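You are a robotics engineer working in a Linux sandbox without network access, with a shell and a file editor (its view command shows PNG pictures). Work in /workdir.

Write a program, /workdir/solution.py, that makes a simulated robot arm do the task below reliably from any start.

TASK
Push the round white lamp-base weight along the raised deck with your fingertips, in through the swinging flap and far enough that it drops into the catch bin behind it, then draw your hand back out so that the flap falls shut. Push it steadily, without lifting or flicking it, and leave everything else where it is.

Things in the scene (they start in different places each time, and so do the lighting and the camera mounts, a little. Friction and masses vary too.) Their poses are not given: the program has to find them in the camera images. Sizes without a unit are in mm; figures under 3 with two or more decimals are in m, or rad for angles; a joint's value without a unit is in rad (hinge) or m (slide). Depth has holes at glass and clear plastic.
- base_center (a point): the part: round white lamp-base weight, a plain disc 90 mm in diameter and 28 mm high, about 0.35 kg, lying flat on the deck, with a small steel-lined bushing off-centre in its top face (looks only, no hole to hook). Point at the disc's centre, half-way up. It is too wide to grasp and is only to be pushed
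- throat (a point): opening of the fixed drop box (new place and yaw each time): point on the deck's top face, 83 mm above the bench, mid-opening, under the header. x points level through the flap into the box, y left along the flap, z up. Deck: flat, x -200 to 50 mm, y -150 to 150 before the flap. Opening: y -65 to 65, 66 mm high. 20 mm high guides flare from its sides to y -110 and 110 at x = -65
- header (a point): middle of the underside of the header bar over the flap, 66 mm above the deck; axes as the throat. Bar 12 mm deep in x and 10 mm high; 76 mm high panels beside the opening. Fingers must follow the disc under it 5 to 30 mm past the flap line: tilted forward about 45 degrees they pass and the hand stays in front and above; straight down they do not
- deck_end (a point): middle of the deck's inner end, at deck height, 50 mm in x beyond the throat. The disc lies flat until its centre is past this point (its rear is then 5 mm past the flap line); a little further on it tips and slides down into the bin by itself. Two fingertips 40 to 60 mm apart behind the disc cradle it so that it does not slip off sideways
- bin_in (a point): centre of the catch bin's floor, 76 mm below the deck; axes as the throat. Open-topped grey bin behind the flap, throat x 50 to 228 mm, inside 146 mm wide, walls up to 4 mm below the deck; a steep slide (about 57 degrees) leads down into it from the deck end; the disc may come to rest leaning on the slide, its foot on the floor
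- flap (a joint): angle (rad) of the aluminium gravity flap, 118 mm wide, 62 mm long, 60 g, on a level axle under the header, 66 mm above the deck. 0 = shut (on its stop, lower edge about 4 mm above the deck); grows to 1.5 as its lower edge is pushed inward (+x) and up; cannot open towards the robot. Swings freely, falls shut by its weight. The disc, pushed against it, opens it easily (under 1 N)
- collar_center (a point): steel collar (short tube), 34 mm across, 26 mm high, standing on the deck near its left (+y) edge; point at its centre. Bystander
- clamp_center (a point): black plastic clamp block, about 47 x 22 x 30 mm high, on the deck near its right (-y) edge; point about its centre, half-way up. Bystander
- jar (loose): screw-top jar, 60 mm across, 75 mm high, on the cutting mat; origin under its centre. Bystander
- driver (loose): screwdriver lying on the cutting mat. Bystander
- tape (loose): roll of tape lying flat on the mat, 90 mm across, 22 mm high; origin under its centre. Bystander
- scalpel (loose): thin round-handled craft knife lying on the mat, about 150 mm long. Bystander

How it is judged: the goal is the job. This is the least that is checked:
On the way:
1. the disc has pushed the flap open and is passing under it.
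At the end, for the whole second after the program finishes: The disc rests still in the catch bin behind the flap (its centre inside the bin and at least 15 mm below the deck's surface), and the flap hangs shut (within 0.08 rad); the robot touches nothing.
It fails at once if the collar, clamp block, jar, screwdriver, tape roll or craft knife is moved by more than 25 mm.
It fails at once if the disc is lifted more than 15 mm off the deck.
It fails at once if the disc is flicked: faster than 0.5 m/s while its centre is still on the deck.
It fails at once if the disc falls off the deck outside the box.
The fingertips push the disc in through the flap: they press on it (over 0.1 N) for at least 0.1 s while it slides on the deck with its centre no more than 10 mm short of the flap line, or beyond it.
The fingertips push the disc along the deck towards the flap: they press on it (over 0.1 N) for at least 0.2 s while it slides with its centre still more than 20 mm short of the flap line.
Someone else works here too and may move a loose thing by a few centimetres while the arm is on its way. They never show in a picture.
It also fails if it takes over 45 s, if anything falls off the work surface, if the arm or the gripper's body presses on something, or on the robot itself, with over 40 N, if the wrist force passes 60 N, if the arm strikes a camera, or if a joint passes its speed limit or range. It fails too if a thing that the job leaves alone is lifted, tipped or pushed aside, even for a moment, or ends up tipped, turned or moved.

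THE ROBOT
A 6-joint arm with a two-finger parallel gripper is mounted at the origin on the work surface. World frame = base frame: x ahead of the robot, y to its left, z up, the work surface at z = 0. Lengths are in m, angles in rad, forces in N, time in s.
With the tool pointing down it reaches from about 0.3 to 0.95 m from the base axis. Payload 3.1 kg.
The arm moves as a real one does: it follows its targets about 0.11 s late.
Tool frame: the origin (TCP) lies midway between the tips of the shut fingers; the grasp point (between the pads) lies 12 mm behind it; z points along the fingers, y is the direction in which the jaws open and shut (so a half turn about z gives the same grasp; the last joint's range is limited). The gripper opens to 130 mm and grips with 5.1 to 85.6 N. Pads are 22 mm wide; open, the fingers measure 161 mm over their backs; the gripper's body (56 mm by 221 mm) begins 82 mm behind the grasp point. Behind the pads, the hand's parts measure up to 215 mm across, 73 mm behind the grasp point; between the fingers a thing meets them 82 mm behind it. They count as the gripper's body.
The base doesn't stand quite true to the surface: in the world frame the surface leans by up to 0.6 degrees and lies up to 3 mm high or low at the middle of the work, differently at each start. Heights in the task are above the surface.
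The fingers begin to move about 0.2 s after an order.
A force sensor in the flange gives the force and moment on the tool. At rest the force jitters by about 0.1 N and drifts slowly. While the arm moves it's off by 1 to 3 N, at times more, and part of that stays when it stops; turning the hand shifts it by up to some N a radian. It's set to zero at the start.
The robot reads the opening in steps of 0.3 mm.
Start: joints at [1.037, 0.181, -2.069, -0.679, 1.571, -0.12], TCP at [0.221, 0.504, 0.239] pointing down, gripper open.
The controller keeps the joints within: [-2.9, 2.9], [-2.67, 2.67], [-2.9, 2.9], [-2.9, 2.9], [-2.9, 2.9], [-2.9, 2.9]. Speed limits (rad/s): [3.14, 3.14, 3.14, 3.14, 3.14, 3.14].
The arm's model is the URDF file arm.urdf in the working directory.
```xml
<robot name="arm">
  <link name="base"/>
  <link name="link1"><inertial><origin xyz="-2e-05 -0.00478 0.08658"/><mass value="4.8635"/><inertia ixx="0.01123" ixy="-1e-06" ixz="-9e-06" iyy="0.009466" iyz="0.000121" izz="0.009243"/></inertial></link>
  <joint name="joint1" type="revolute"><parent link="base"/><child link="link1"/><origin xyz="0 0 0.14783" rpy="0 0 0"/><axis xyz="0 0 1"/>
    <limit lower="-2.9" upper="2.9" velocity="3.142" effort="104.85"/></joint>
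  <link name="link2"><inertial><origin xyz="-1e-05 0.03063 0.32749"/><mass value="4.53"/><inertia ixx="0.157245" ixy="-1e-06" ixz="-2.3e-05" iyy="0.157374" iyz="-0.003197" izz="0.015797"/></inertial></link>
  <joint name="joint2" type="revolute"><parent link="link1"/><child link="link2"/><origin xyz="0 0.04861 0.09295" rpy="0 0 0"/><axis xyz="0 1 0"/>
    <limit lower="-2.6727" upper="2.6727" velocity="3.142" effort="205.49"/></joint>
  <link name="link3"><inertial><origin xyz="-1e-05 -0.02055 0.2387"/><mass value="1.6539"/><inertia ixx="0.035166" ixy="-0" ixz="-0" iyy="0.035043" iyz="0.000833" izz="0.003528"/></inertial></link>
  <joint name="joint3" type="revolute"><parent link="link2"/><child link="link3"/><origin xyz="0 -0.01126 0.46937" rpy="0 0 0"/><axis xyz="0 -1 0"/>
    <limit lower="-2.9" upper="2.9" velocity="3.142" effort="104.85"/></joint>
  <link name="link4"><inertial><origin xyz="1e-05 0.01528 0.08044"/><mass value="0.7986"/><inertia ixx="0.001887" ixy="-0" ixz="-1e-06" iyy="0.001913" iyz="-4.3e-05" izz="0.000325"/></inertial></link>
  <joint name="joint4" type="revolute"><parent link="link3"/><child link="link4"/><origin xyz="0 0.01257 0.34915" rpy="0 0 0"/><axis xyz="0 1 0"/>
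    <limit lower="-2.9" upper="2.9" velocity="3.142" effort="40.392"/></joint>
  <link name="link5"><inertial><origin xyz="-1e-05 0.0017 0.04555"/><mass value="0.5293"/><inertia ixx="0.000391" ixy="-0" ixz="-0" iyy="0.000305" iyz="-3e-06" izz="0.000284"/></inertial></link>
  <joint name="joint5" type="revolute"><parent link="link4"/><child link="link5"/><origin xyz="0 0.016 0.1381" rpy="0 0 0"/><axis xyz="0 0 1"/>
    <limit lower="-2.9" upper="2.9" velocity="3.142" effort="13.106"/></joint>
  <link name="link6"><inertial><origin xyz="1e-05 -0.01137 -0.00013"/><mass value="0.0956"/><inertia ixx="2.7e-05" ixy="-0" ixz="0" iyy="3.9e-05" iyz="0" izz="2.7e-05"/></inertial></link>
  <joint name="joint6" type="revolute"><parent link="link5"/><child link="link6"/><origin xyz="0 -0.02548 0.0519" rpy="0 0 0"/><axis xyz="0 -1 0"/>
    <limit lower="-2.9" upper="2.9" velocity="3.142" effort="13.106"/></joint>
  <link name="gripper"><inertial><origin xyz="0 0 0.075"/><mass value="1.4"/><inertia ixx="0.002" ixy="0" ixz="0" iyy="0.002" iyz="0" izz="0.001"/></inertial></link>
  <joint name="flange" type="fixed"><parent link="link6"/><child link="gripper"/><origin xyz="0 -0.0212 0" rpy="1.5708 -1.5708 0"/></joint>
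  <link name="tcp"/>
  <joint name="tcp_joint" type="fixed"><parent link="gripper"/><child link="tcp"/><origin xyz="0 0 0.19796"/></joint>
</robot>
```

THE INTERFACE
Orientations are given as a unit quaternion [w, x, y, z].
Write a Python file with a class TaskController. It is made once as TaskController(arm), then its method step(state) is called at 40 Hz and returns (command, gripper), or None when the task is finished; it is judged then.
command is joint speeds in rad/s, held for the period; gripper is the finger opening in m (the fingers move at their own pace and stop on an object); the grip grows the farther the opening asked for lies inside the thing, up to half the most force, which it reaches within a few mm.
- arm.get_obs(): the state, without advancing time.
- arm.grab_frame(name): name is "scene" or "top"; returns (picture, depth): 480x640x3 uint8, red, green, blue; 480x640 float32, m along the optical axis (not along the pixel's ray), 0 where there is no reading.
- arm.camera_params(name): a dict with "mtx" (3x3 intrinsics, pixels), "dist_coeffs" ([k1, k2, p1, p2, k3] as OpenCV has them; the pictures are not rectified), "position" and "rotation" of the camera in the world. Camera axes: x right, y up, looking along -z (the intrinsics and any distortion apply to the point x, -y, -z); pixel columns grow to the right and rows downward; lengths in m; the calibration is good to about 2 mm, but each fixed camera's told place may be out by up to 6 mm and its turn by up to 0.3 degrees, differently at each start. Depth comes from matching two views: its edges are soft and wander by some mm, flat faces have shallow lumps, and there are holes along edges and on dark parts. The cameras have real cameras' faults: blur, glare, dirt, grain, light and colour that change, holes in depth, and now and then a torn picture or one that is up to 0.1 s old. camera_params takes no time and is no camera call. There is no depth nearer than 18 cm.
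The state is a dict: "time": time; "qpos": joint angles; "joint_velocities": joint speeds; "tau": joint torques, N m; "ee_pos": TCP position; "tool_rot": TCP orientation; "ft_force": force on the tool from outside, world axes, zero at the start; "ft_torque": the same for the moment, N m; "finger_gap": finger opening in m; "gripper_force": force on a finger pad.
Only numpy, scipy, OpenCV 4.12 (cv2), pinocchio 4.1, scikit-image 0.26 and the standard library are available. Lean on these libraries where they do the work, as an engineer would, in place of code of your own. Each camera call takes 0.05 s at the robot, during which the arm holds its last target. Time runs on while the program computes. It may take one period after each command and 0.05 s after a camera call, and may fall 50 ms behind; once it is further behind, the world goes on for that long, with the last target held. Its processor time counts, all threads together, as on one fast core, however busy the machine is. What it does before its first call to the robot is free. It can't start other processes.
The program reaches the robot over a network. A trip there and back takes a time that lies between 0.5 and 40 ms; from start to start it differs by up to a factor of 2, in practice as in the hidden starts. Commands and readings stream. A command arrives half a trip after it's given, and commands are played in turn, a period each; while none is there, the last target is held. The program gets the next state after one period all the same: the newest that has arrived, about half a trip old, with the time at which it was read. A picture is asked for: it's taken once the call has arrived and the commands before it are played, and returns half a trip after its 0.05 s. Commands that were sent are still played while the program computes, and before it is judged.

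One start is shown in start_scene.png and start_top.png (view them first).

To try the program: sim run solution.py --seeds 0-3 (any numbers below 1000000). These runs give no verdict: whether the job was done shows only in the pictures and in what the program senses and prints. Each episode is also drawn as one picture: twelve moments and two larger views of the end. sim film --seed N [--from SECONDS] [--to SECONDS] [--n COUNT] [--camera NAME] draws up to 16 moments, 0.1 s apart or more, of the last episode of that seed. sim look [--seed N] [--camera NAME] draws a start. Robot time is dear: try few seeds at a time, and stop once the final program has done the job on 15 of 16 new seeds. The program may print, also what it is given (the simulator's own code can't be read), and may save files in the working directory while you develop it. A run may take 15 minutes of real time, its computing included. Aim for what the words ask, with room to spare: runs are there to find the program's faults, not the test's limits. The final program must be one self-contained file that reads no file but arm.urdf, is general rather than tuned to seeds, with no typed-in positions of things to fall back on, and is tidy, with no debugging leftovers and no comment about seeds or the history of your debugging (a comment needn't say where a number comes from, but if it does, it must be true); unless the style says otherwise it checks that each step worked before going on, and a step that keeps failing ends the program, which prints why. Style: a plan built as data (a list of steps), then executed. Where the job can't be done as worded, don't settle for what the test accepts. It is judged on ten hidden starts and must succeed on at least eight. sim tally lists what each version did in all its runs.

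View /workdir/start_scene.png

View /workdir/start_top.png

```bash
cd /workdir; ls -la; sim --help; sim run --help; sim look --help; sim film --help; nproc; python -V
```

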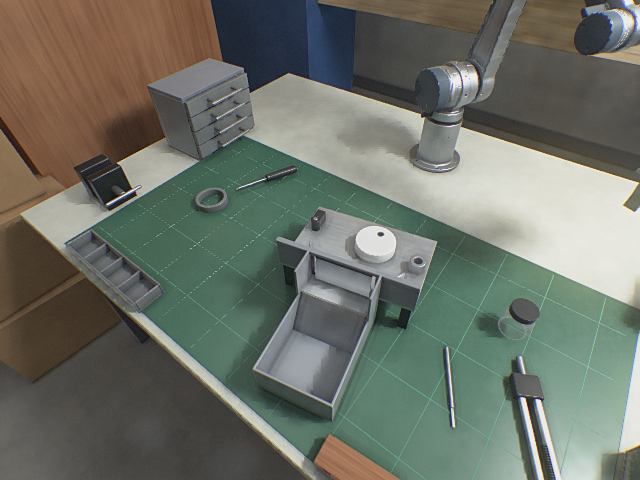

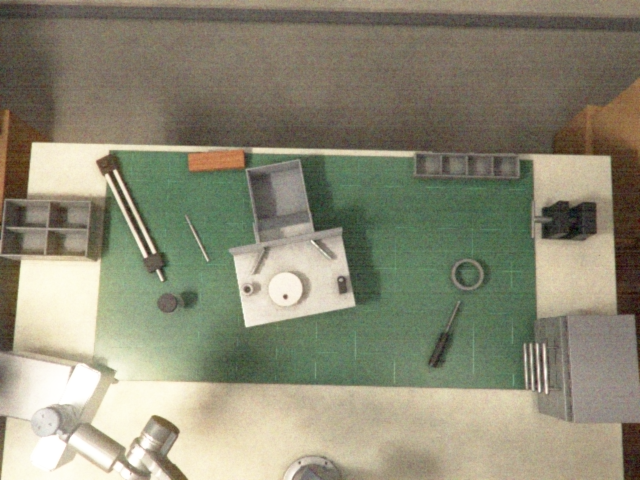

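```text
total 960
drwxr-xr-x  3 agent agent   4096 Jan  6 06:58 .
drwxr-xr-x 23 root  root    4096 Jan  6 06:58 ..
-rw-r--r--  1 agent agent   3044 Jan  1  1970 arm.urdf
drwxr-xr-x  2 agent agent   4096 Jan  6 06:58 pics
-rw-r--r--  1 agent agent 466540 Jan  1  1970 start_scene.png
-rw-r--r--  1 agent agent 497572 Jan  1  1970 start_top.png
usage: sim [-h] {run,look,film,tally} ...

positional arguments:
  {run,look,film,tally}

options:
  -h, --help            show this help message and exit
usage: sim run [-h] [--seeds SEEDS] [--film] program

positional arguments:
  program

options:
  -h, --help     show this help message and exit
  --seeds SEEDS
  --film
usage: sim look [-h] [--seed SEED] [--camera CAMERA]

options:
  -h, --help       show this help message and exit
  --seed SEED
  --camera CAMERA
usage: sim film [-h] [--seed SEED] [--from START] [--to STOP] [--n N]
                [--camera CAMERA]

options:
  -h, --help       show this help message and exit
  --seed SEED
  --from START
  --to STOP
  --n N
  --camera CAMERA
4
Python 3.13.15
```

```bash
cd /workdir; mkdir -p data; cat > grab.py <<'E'
import pickle, time, numpy as np
class TaskController:
    def __init__(s, arm):
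        d={'obs':arm.get_obs()}
        for n in ('top','scene'):
            d[n]=[arm.grab_frame(n) for _ in range(3)]
            d[n+'_p']=arm.camera_params(n)
        print(d['top_p'],d['scene_p'],d['obs'],arm.get_obs()['time'])
        pickle.dump(d,open('data/g_%d.pkl'%time.time_ns(),'wb'))
    def step(s,st): return None
E
sim run grab.py --seeds 0-5; ls -la data pics; cat arm.urdf | head -5; python -c "import matplotlib"
```

```text
seed 0: ran (1.82 s)
  peaks (forces smoothed over 0.04 s; joint_speed as a share of its limit): {'wrist_N': 0.02, 'joint_speed': 0.0}
  printed:
    {'mtx': array([[608.4       ,   0.        , 325.63333333],
           [  0.        , 608.4       , 259.5       ],
           [  0.        ,   0.        ,   1.        ]]), 'dist_coeffs': array([-0.0055,  0.    ,  0.    ,  0.    ,  0.    ]), 'position': array([ 0.37975279, -0.02861903,  1.71034313]), 'rotation': array([-0.70245706, -0.05379251,  0.05077793,  0.70787149])} {'mtx': array([[366.18,   0.  , 321.49],
           [  0.  , 366.23, 235.12],
           [  0.  ,   0.  ,   1.  ]]), 'dist_coeffs': array([-0.03299,  0.0374 ,  0.00034, -0.00014, -0.01302]), 'position': array([1.00401919, 0.32985157, 0.72619148]), 'rotation': array([0.38740841, 0.14765137, 0.31023372, 0.85549333])} {'time': 0.0, 'qpos': array([ 1.0373735 ,  0.180806  , -2.07346735, -0.67680156,  1.57226482,
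           -0.12008377]), 'joint_velocities': array([ 9.32608350e-04, -6.94195948e-04, -2.18258866e-03, -7.00398481e-04,
           -1.69923658e-03, -2.19758386e-06]), 'tau': array([-2.95078868e-02, -2.64217524e+01,  1.46432170e+01, -4.39650345e+00,
            9.06225648e-02,  5.83905312e-03]), 'ee_pos': array([0.21928482, 0.50168618, 0.23611049]), 'tool_rot': array([ 8.19359088e-04,  8.37155162e-01,  5.46954802e-01, -3.31785415e-03]), 'ft_force': array([0., 0., 0.]), 'ft_torque': array([-8.31986283e-05, -1.17063128e-03,  7.08127036e-04]), 'gripper_force': 0.0, 'finger_gap': 0.13047999999999998} 0.5083
seed 1: ran (1.79 s)
  peaks (forces smoothed over 0.04 s; joint_speed as a share of its limit): {'wrist_N': 0.02, 'joint_speed': 0.0}
  printed:
    {'mtx': array([[608.4       ,   0.        , 325.63333333],
           [  0.        , 608.4       , 259.5       ],
           [  0.        ,   0.        ,   1.        ]]), 'dist_coeffs': array([-0.0055,  0.    ,  0.    ,  0.    ,  0.    ]), 'position': array([ 0.37627845, -0.00757855,  1.73062829]), 'rotation': array([-0.69802217, -0.05257902,  0.05050295,  0.71235521])} {'mtx': array([[366.18,   0.  , 321.49],
           [  0.  , 366.23, 235.12],
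           [  0.  ,   0.  ,   1.  ]]), 'dist_coeffs': array([-0.03299,  0.0374 ,  0.00034, -0.00014, -0.01302]), 'position': array([1.01232165, 0.31284693, 0.67968849]), 'rotation': array([0.40775437, 0.15877265, 0.31485573, 0.842255  ])} {'time': 0.0, 'qpos': array([ 1.03686066,  0.18080731, -2.07347148, -0.67680681,  1.57349381,
           -0.12006604]), 'joint_velocities': array([-0.000592  ,  0.00011611, -0.00140317,  0.00026727,  0.00203611,
            0.00151908]), 'tau': array([-2.02035113e+00, -2.61969952e+01,  1.47311398e+01, -4.40563757e+00,
            9.06554528e-02,  1.36636528e-02]), 'ee_pos': array([0.21928295, 0.50172612, 0.2361095 ]), 'tool_rot': array([ 2.67525817e-04,  8.37300821e-01,  5.46730624e-01, -3.59006006e-03]), 'ft_force': array([0., 0., 0.]), 'ft_torque': array([0.01356828, 0.009045  , 0.00511268]), 'gripper_force': 0.0, 'finger_gap': 0.13047999999999998} 0.475
seed 2: ran (1.84 s)
  peaks (forces smoothed over 0.04 s; joint_speed as a share of its limit): {'wrist_N': 0.04, 'joint_speed': 0.0}
  printed:
    {'mtx': array([[608.4       ,   0.        , 325.63333333],
           [  0.        , 608.4       , 259.5       ],
           [  0.        ,   0.        ,   1.        ]]), 'dist_coeffs': array([-0.0055,  0.    ,  0.    ,  0.    ,  0.    ]), 'position': array([ 0.37032901, -0.00360009,  1.73314326]), 'rotation': array([ 0.71042676,  0.05022303, -0.05852815, -0.69953265])} {'mtx': array([[366.18,   0.  , 321.49],
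           [  0.  , 366.23, 235.12],
           [  0.  ,   0.  ,   1.  ]]), 'dist_coeffs': array([-0.03299,  0.0374 ,  0.00034, -0.00014, -0.01302]), 'position': array([1.02194943, 0.3351282 , 0.70998897]), 'rotation': array([0.39162779, 0.1418824 , 0.32282252, 0.84987216])} {'time': 0.0, 'qpos': array([ 1.03720549,  0.18484303, -2.06938831, -0.67674701,  1.57176145,
           -0.1200782 ]), 'joint_velocities': array([-0.00054753, -0.00084099,  0.00218654,  0.00093551,  0.00077922,
           -0.00134862]), 'tau': array([-1.70918507e+00, -2.20912221e+01,  1.84045663e+01, -4.42549145e+00,
           -3.13859099e-03, -1.05777022e-02]), 'ee_pos': array([0.220426  , 0.50319628, 0.23577485]), 'tool_rot': array([ 0.00104755,  0.83720229,  0.54688291, -0.00321213]), 'ft_force': array([0., 0., 0.]), 'ft_torque': array([-0.00020829,  0.00197117,  0.00148645]), 'gripper_force': 0.0, 'finger_gap': 0.13047999999999998} 0.525
seed 3: ran (1.77 s)
  peaks (forces smoothed over 0.04 s; joint_speed as a share of its limit): {'wrist_N': 0.02, 'joint_speed': 0.0}
  printed:
    {'mtx': array([[608.4       ,   0.        , 325.63333333],
           [  0.        , 608.4       , 259.5       ],
           [  0.        ,   0.        ,   1.        ]]), 'dist_coeffs': array([-0.0055,  0.    ,  0.    ,  0.    ,  0.    ]), 'position': array([ 0.36920768, -0.01335863,  1.73031088]), 'rotation': array([ 0.71339993,  0.05199984, -0.04669075, -0.6972636 ])} {'mtx': array([[366.18,   0.  , 321.49],
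           [  0.  , 366.23, 235.12],
           [  0.  ,   0.  ,   1.  ]]), 'dist_coeffs': array([-0.03299,  0.0374 ,  0.00034, -0.00014, -0.01302]), 'position': array([1.01537738, 0.32256144, 0.71138527]), 'rotation': array([0.39817256, 0.141732  , 0.31525266, 0.84969783])} {'time': 0.0, 'qpos': array([ 1.03540833,  0.1808093 , -2.0693865 , -0.67669968,  1.56855523,
           -0.12009044]), 'joint_velocities': array([-0.00091876,  0.00091498,  0.00093116,  0.00172407, -0.00049467,
           -0.00088335]), 'tau': array([ 1.25276831e-01, -2.65916264e+01,  1.84382020e+01, -4.44094581e+00,
            9.62931317e-02, -2.16504665e-03]), 'ee_pos': array([0.22200712, 0.50240345, 0.23796709]), 'tool_rot': array([ 1.60168147e-03,  8.37691806e-01,  5.46140422e-01, -7.15866338e-04]), 'ft_force': array([0., 0., 0.]), 'ft_torque': array([-0.01068156,  0.00167303,  0.00814282]), 'gripper_force': 0.0, 'finger_gap': 0.13047999999999998} 0.4583
seed 4: ran (1.76 s)
  peaks (forces smoothed over 0.04 s; joint_speed as a share of its limit): {'wrist_N': 0.02, 'joint_speed': 0.0}
  printed:
    {'mtx': array([[608.4       ,   0.        , 325.63333333],
           [  0.        , 608.4       , 259.5       ],
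           [  0.        ,   0.        ,   1.        ]]), 'dist_coeffs': array([-0.0055,  0.    ,  0.    ,  0.    ,  0.    ]), 'position': array([ 0.37319681, -0.01857014,  1.73657691]), 'rotation': array([ 0.70909237,  0.05582942, -0.04996539, -0.70112378])} {'mtx': array([[366.18,   0.  , 321.49],
           [  0.  , 366.23, 235.12],
           [  0.  ,   0.  ,   1.  ]]), 'dist_coeffs': array([-0.03299,  0.0374 ,  0.00034, -0.00014, -0.01302]), 'position': array([1.02415898, 0.35093814, 0.70829248]), 'rotation': array([0.40555726, 0.15750616, 0.32871136, 0.83825053])} {'time': 0.0, 'qpos': array([ 1.03838551,  0.18080944, -2.06938626, -0.67670236,  1.57325003,
           -0.12007559]), 'joint_velocities': array([-0.0001792 ,  0.00041489, -0.00010082, -0.00152339, -0.00104781,
            0.00053955]), 'tau': array([-1.07158514e-01, -2.62686813e+01,  1.85712613e+01, -4.46610025e+00,
            1.45837955e-01, -8.07217198e-03]), 'ee_pos': array([0.21952123, 0.50364585, 0.23796776]), 'tool_rot': array([-5.02135966e-04,  8.36883595e-01,  5.47377863e-01, -1.75256642e-03]), 'ft_force': array([0., 0., 0.]), 'ft_torque': array([ 0.00189483, -0.00354395,  0.01658396]), 'gripper_force': 0.0, 'finger_gap': 0.13047999999999998} 0.45
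seed 5: ran (1.8 s)
  peaks (forces smoothed over 0.04 s; joint_speed as a share of its limit): {'wrist_N': 0.02, 'joint_speed': 0.0}
  printed:
    {'mtx': array([[608.4       ,   0.        , 325.63333333],
           [  0.        , 608.4       , 259.5       ],
           [  0.        ,   0.        ,   1.        ]]), 'dist_coeffs': array([-0.0055,  0.    ,  0.    ,  0.    ,  0.    ]), 'position': array([ 0.37222192, -0.01145969,  1.71905271]), 'rotation': array([-0.69961386, -0.04988725,  0.05257882,  0.71083555])} {'mtx': array([[366.18,   0.  , 321.49],
           [  0.  , 366.23, 235.12],
           [  0.  ,   0.  ,   1.  ]]), 'dist_coeffs': array([-0.03299,  0.0374 ,  0.00034, -0.00014, -0.01302]), 'position': array([1.01035196, 0.31559648, 0.70943656]), 'rotation': array([0.37510162, 0.14931692, 0.31260503, 0.8598147 ])} {'time': 0.0, 'qpos': array([ 1.03796764,  0.1808059 , -2.07346853, -0.6768875 ,  1.57293527,
           -0.1200814 ]), 'joint_velocities': array([ 0.00043335,  0.00190934, -0.00078227, -0.00188377,  0.00108702,
           -0.00025707]), 'tau': array([-4.92529734e-02, -2.65598584e+01,  1.46009569e+01, -4.38453773e+00,
            7.03704146e-02,  6.82764512e-03]), 'ee_pos': array([0.21885589, 0.50191743, 0.23612649]), 'tool_rot': array([ 5.01019134e-04,  8.36993743e-01,  5.47201491e-01, -3.42807492e-03]), 'ft_force': array([0., 0., 0.]), 'ft_torque': array([-0.01596025, -0.0056134 , -0.00136163]), 'gripper_force': 0.0, 'finger_gap': 0.13047999999999998} 0.4833
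6 run
data:
total 75632
drwxr-xr-x 2 agent agent     4096 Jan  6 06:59 .
drwxr-xr-x 4 agent agent     4096 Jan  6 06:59 ..
-rw-r--r-- 1 agent agent 12904452 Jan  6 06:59 g_1799218746448789998.pkl
-rw-r--r-- 1 agent agent 12904452 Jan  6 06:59 g_1799218746680413534.pkl
-rw-r--r-- 1 agent agent 12904452 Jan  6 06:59 g_1799218746699724868.pkl
-rw-r--r-- 1 agent agent 12904452 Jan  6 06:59 g_1799218746808879506.pkl
-rw-r--r-- 1 agent agent 12904452 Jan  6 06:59 g_1799218750958769144.pkl
-rw-r--r-- 1 agent agent 12904452 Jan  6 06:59 g_1799218751072426445.pkl

pics:
total 8
drwxr-xr-x 2 agent agent 4096 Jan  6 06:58 .
drwxr-xr-x 4 agent agent 4096 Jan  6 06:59 ..
<robot name="arm">
  <link name="base"/>
  <link name="link1"><inertial><origin xyz="-2e-05 -0.00478 0.08658"/><mass value="4.8635"/><inertia ixx="0.01123" ixy="-1e-06" ixz="-9e-06" iyy="0.009466" iyz="0.000121" izz="0.009243"/></inertial></link>
  <joint name="joint1" type="revolute"><parent link="base"/><child link="link1"/><origin xyz="0 0 0.14783" rpy="0 0 0"/><axis xyz="0 0 1"/>
    <limit lower="-2.9" upper="2.9" velocity="3.142" effort="104.85"/></joint>
Traceback (most recent call last):
  File "<string>", line 1, in <module>
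    import matplotlib
ModuleNotFoundError: No module named 'matplotlib'
```

```bash
cd /workdir; cat > view.py <<'E'
import pickle,glob,numpy as np,cv2
from scipy.spatial.transform import Rotation as Ro
def cloud(dep,p):
    u,v=np.meshgrid(np.arange(640.),np.arange(480.))
    n=cv2.undistortPoints(np.stack([u,v],-1).reshape(-1,1,2),p['mtx'],p['dist_coeffs']).reshape(480,640,2)
    R=Ro.from_quat(p['rotation'],scalar_first=True).as_matrix()
    return (np.stack([n[...,0],-n[...,1],-np.ones((480,640))],-1)*dep[...,None])@R.T+p['position']
if __name__=='__main__':
  for cam,sl in (('top',np.s_[130:370,190:430]),('scene',np.s_[170:450,220:500])):
    rows=[]
    for f in sorted(glob.glob('data/g_*')):
        d=pickle.load(open(f,'rb'))
        im,dep=d[cam][0]
        P=cloud(dep,d[cam+'_p'])
        h=cv2.applyColorMap(np.clip((P[...,2]+.01)/.18*255,0,255).astype(np.uint8),cv2.COLORMAP_TURBO);h[dep==0]=0
        rows.append(np.vstack([cv2.resize(im[...,::-1][sl],(480,480),interpolation=cv2.INTER_CUBIC),cv2.resize(h[sl],(480,480),interpolation=0)]))
    cv2.imwrite(f'pics/{cam}a.png',np.hstack(rows[:3]));cv2.imwrite(f'pics/{cam}b.png',np.hstack(rows[3:6]))
E
python view.py
```

View /workdir/pics/topa.png

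View /workdir/pics/scenea.png

View /workdir/pics/topb.png

View /workdir/pics/sceneb.png

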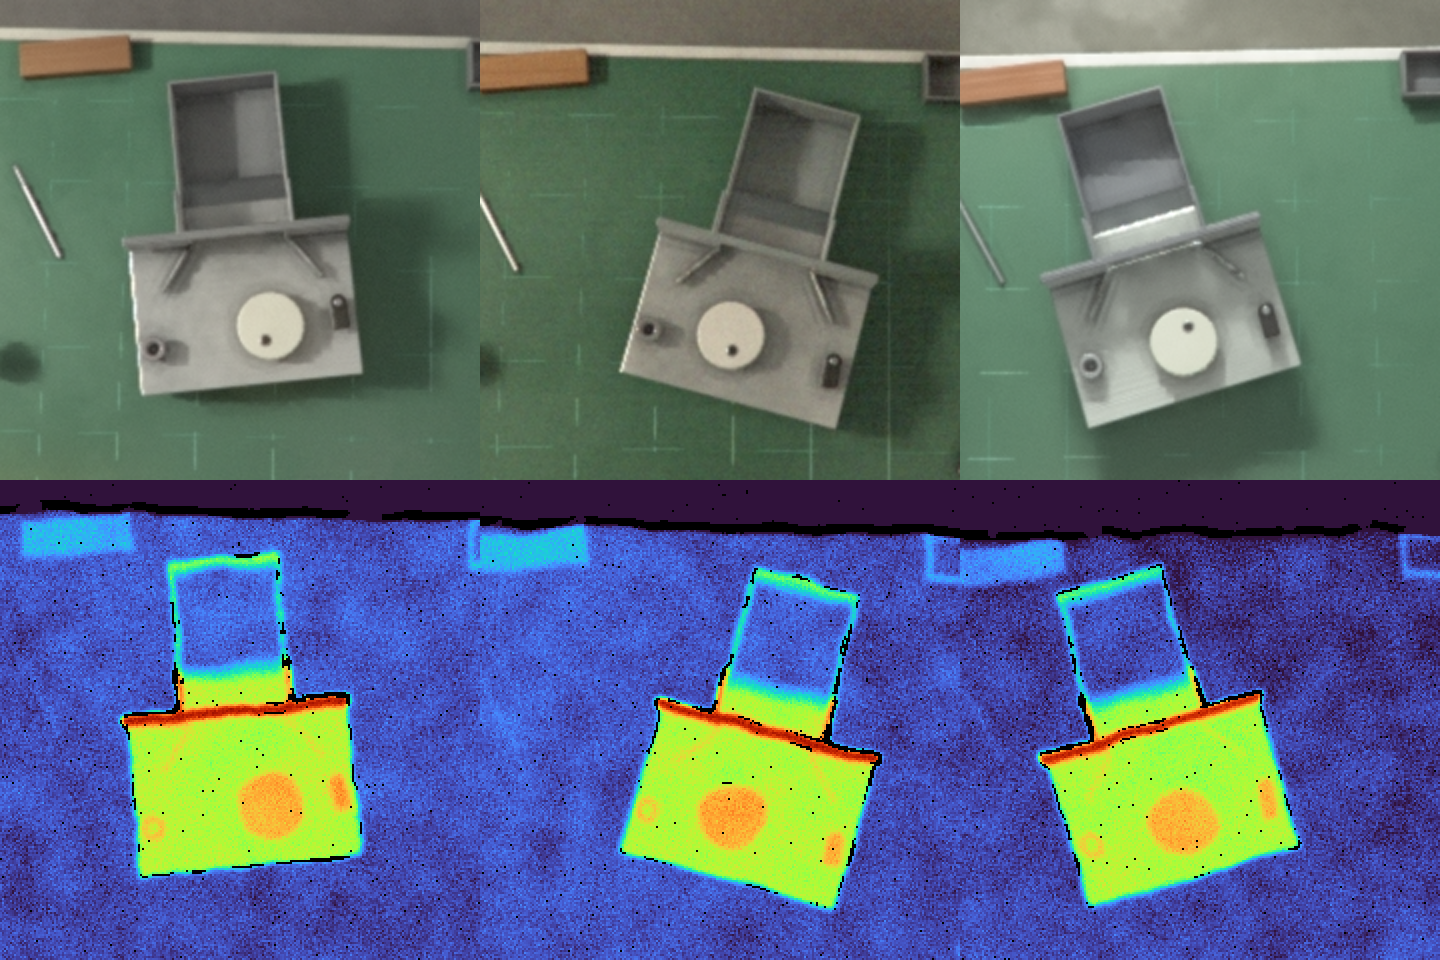

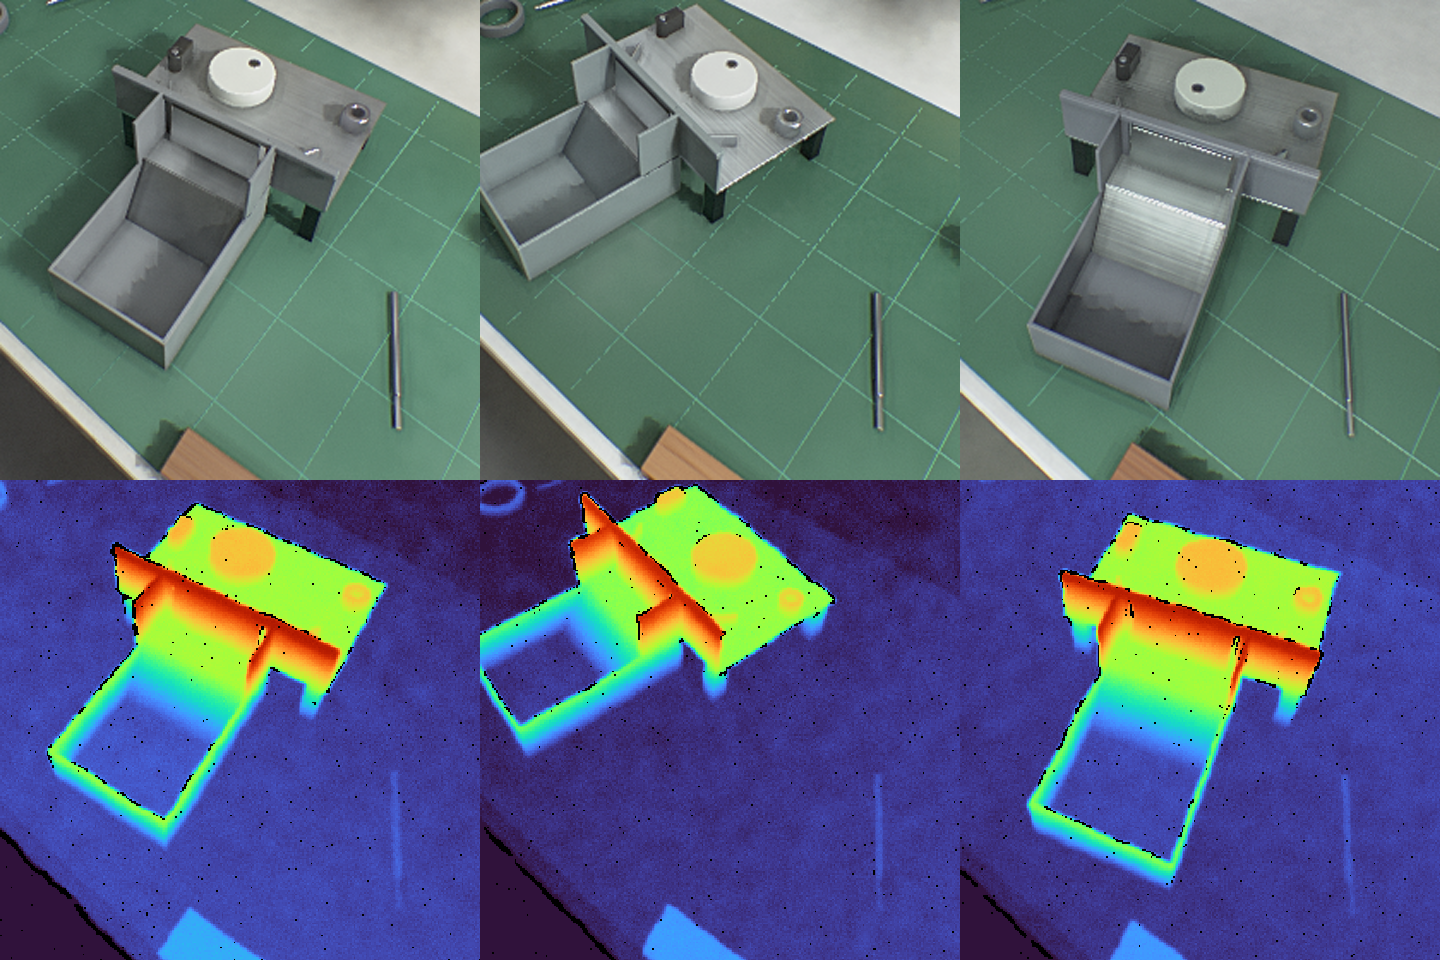

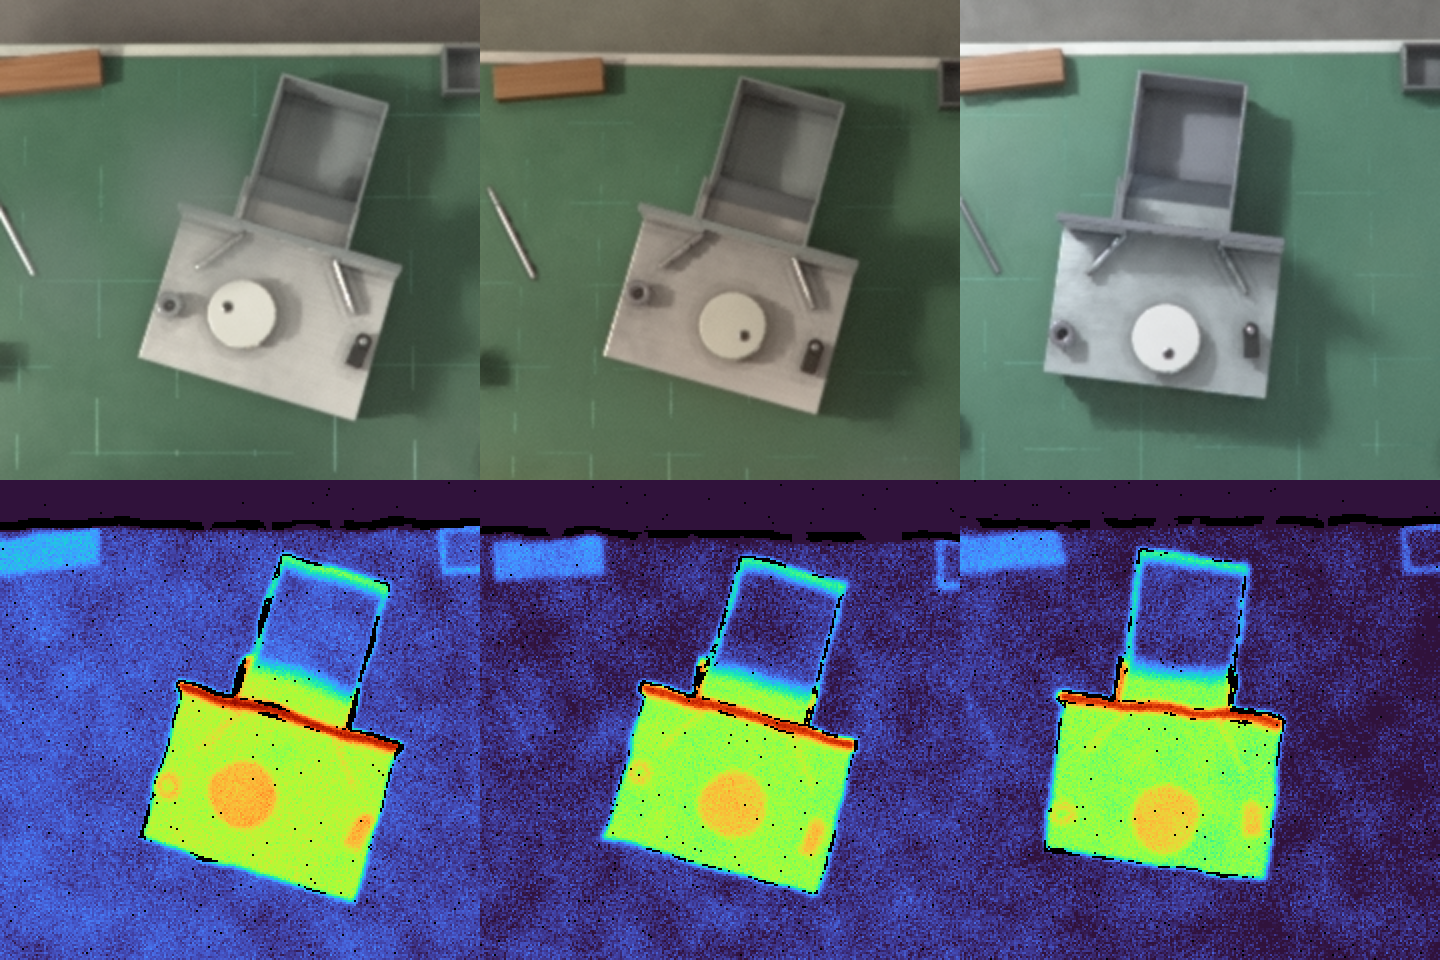

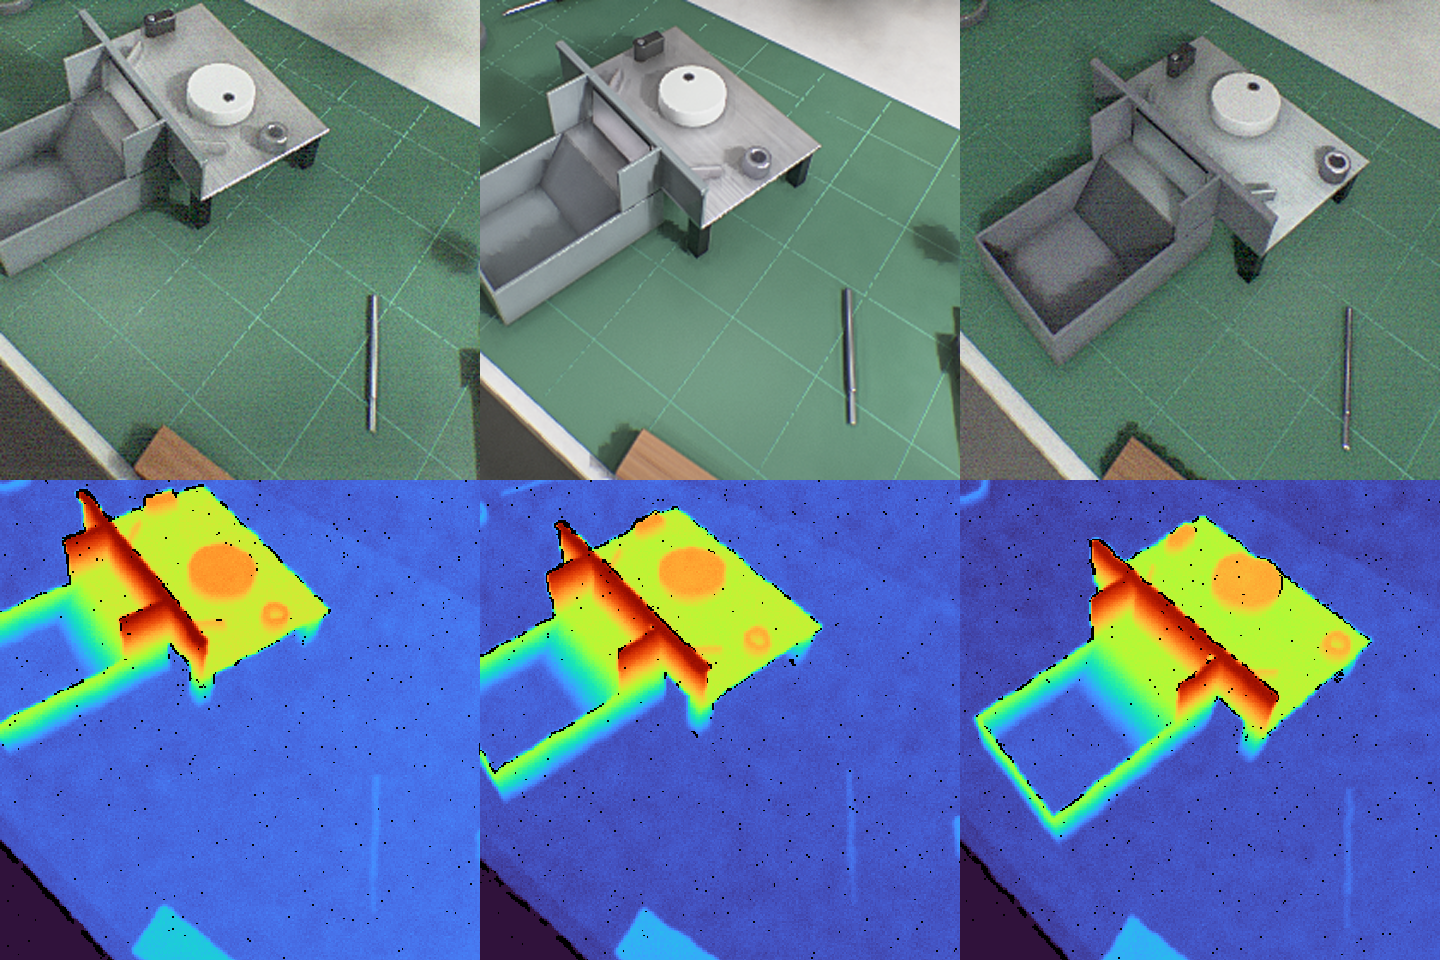

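```bash
cd /workdir; cat > p1.py <<'E'
import pickle,glob,numpy as np,cv2
from view import cloud
from scipy import ndimage as ni
np.set_printoptions(precision=4,suppress=True,linewidth=150)
for f in sorted(glob.glob('data/g_*')):
    d=pickle.load(open(f,'rb'))
    for cam in ('top','scene'):
        dep=np.median([x[1] for x in d[cam]],0)
        P=cloud(dep,d[cam+'_p']); im=d[cam][0][0].astype(float)
        g=(dep>0)&(im[...,1]>im[...,0]*1.15)&(abs(P[...,2])<.02)
        Q=P[g]; A=np.c_[Q[:,0]-.55,Q[:,1],np.ones(len(Q))]
        w=np.ones(len(Q),bool)
        for i in range(4):
            c=np.linalg.lstsq(A[w],Q[w,2],rcond=None)[0]; w=abs(A@c-Q[:,2])<.006
        h=P[...,2]-(c[0]*(P[...,0]-.55)+c[1]*P[...,1]+c[2])
        roi=(dep>0)&(abs(P[...,1])<.3)&(P[...,0]>.25)&(P[...,0]<.9)
        m=ni.binary_opening(roi&(h>.097)&(h<.125),iterations=2); l,n=ni.label(m); k=np.argmax(np.bincount(l[m]))
        D=P[l==k]
        W=P[roi&(h>.14)&(h<.17)]; 
        dk=roi&(abs(h-.083)<.01)
        print(cam,'plane',c,'disc',D.mean(0),'h',np.median(h[l==k]).round(4),'deck',np.median(h[dk]).round(4),'wall',np.median(W,0))
E
python p1.py
```

```bash
cd /workdir; sim look --seed 0 --camera foo; sim look --seed 0; sim tally
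```

```text
top plane [ 0.0084 -0.0009  0.0054] disc [0.5093 0.0008 0.1118] h 0.1068 deck 0.0798 wall [0.6274 0.056  0.1539]
scene plane [0.0113 0.0012 0.0002] disc [0.515  0.0109 0.1063] h 0.1073 deck 0.0801 wall [0.6326 0.0716 0.1529]
top plane [0.0043 0.0075 0.0053] disc [0.5186 0.0046 0.113 ] h 0.1082 deck 0.0801 wall [ 0.6277 -0.0501  0.1532]
scene plane [ 0.0015  0.012  -0.0044] disc [0.5147 0.0114 0.1026] h 0.1075 deck 0.0803 wall [ 0.6317 -0.0134  0.1473]
top plane [-0.0096  0.0044  0.0016] disc [0.5044 0.062  0.1099] h 0.1078 deck 0.0805 wall [0.6273 0.1092 0.1486]
scene plane [-0.0073  0.0024  0.0005] disc [0.5179 0.0547 0.1075] h 0.1073 deck 0.08 wall [0.6379 0.0996 0.1519]
top plane [-0.0016  0.0072  0.0047] disc [0.5459 0.0161 0.1101] h 0.1055 deck 0.0804 wall [ 0.6443 -0.0447  0.1538]
scene plane [-0.0045  0.0092  0.0117] disc [0.543  0.0197 0.1184] h 0.1072 deck 0.0799 wall [ 0.6471 -0.0208  0.1625]
top plane [-0.0077 -0.002  -0.0021] disc [0.5304 0.0208 0.1043] h 0.1066 deck 0.0805 wall [0.6475 0.0075 0.1452]
scene plane [-0.0084 -0.0008  0.0084] disc [0.5363 0.0241 0.1153] h 0.1076 deck 0.0804 wall [0.6607 0.0259 0.1597]
top plane [-0.0006  0.0088 -0.0053] disc [0.5035 0.0721 0.1017] h 0.1064 deck 0.0801 wall [0.6446 0.0671 0.144 ]
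scene plane [-0.0027  0.0068  0.0055] disc [0.5126 0.0714 0.1124] h 0.1069 deck 0.0799 wall [0.6538 0.0829 0.1577]
```

```text
picture: /workdir/pics/look_2.png
version 1, grab.py: 6 runs, on seeds 0-5; peak wrist force 0 N, highest fall 0 mm, largest shift of a thing to be left alone 0 mm
The program as it stands hasn't run.
refused: cameras: scene, top
```

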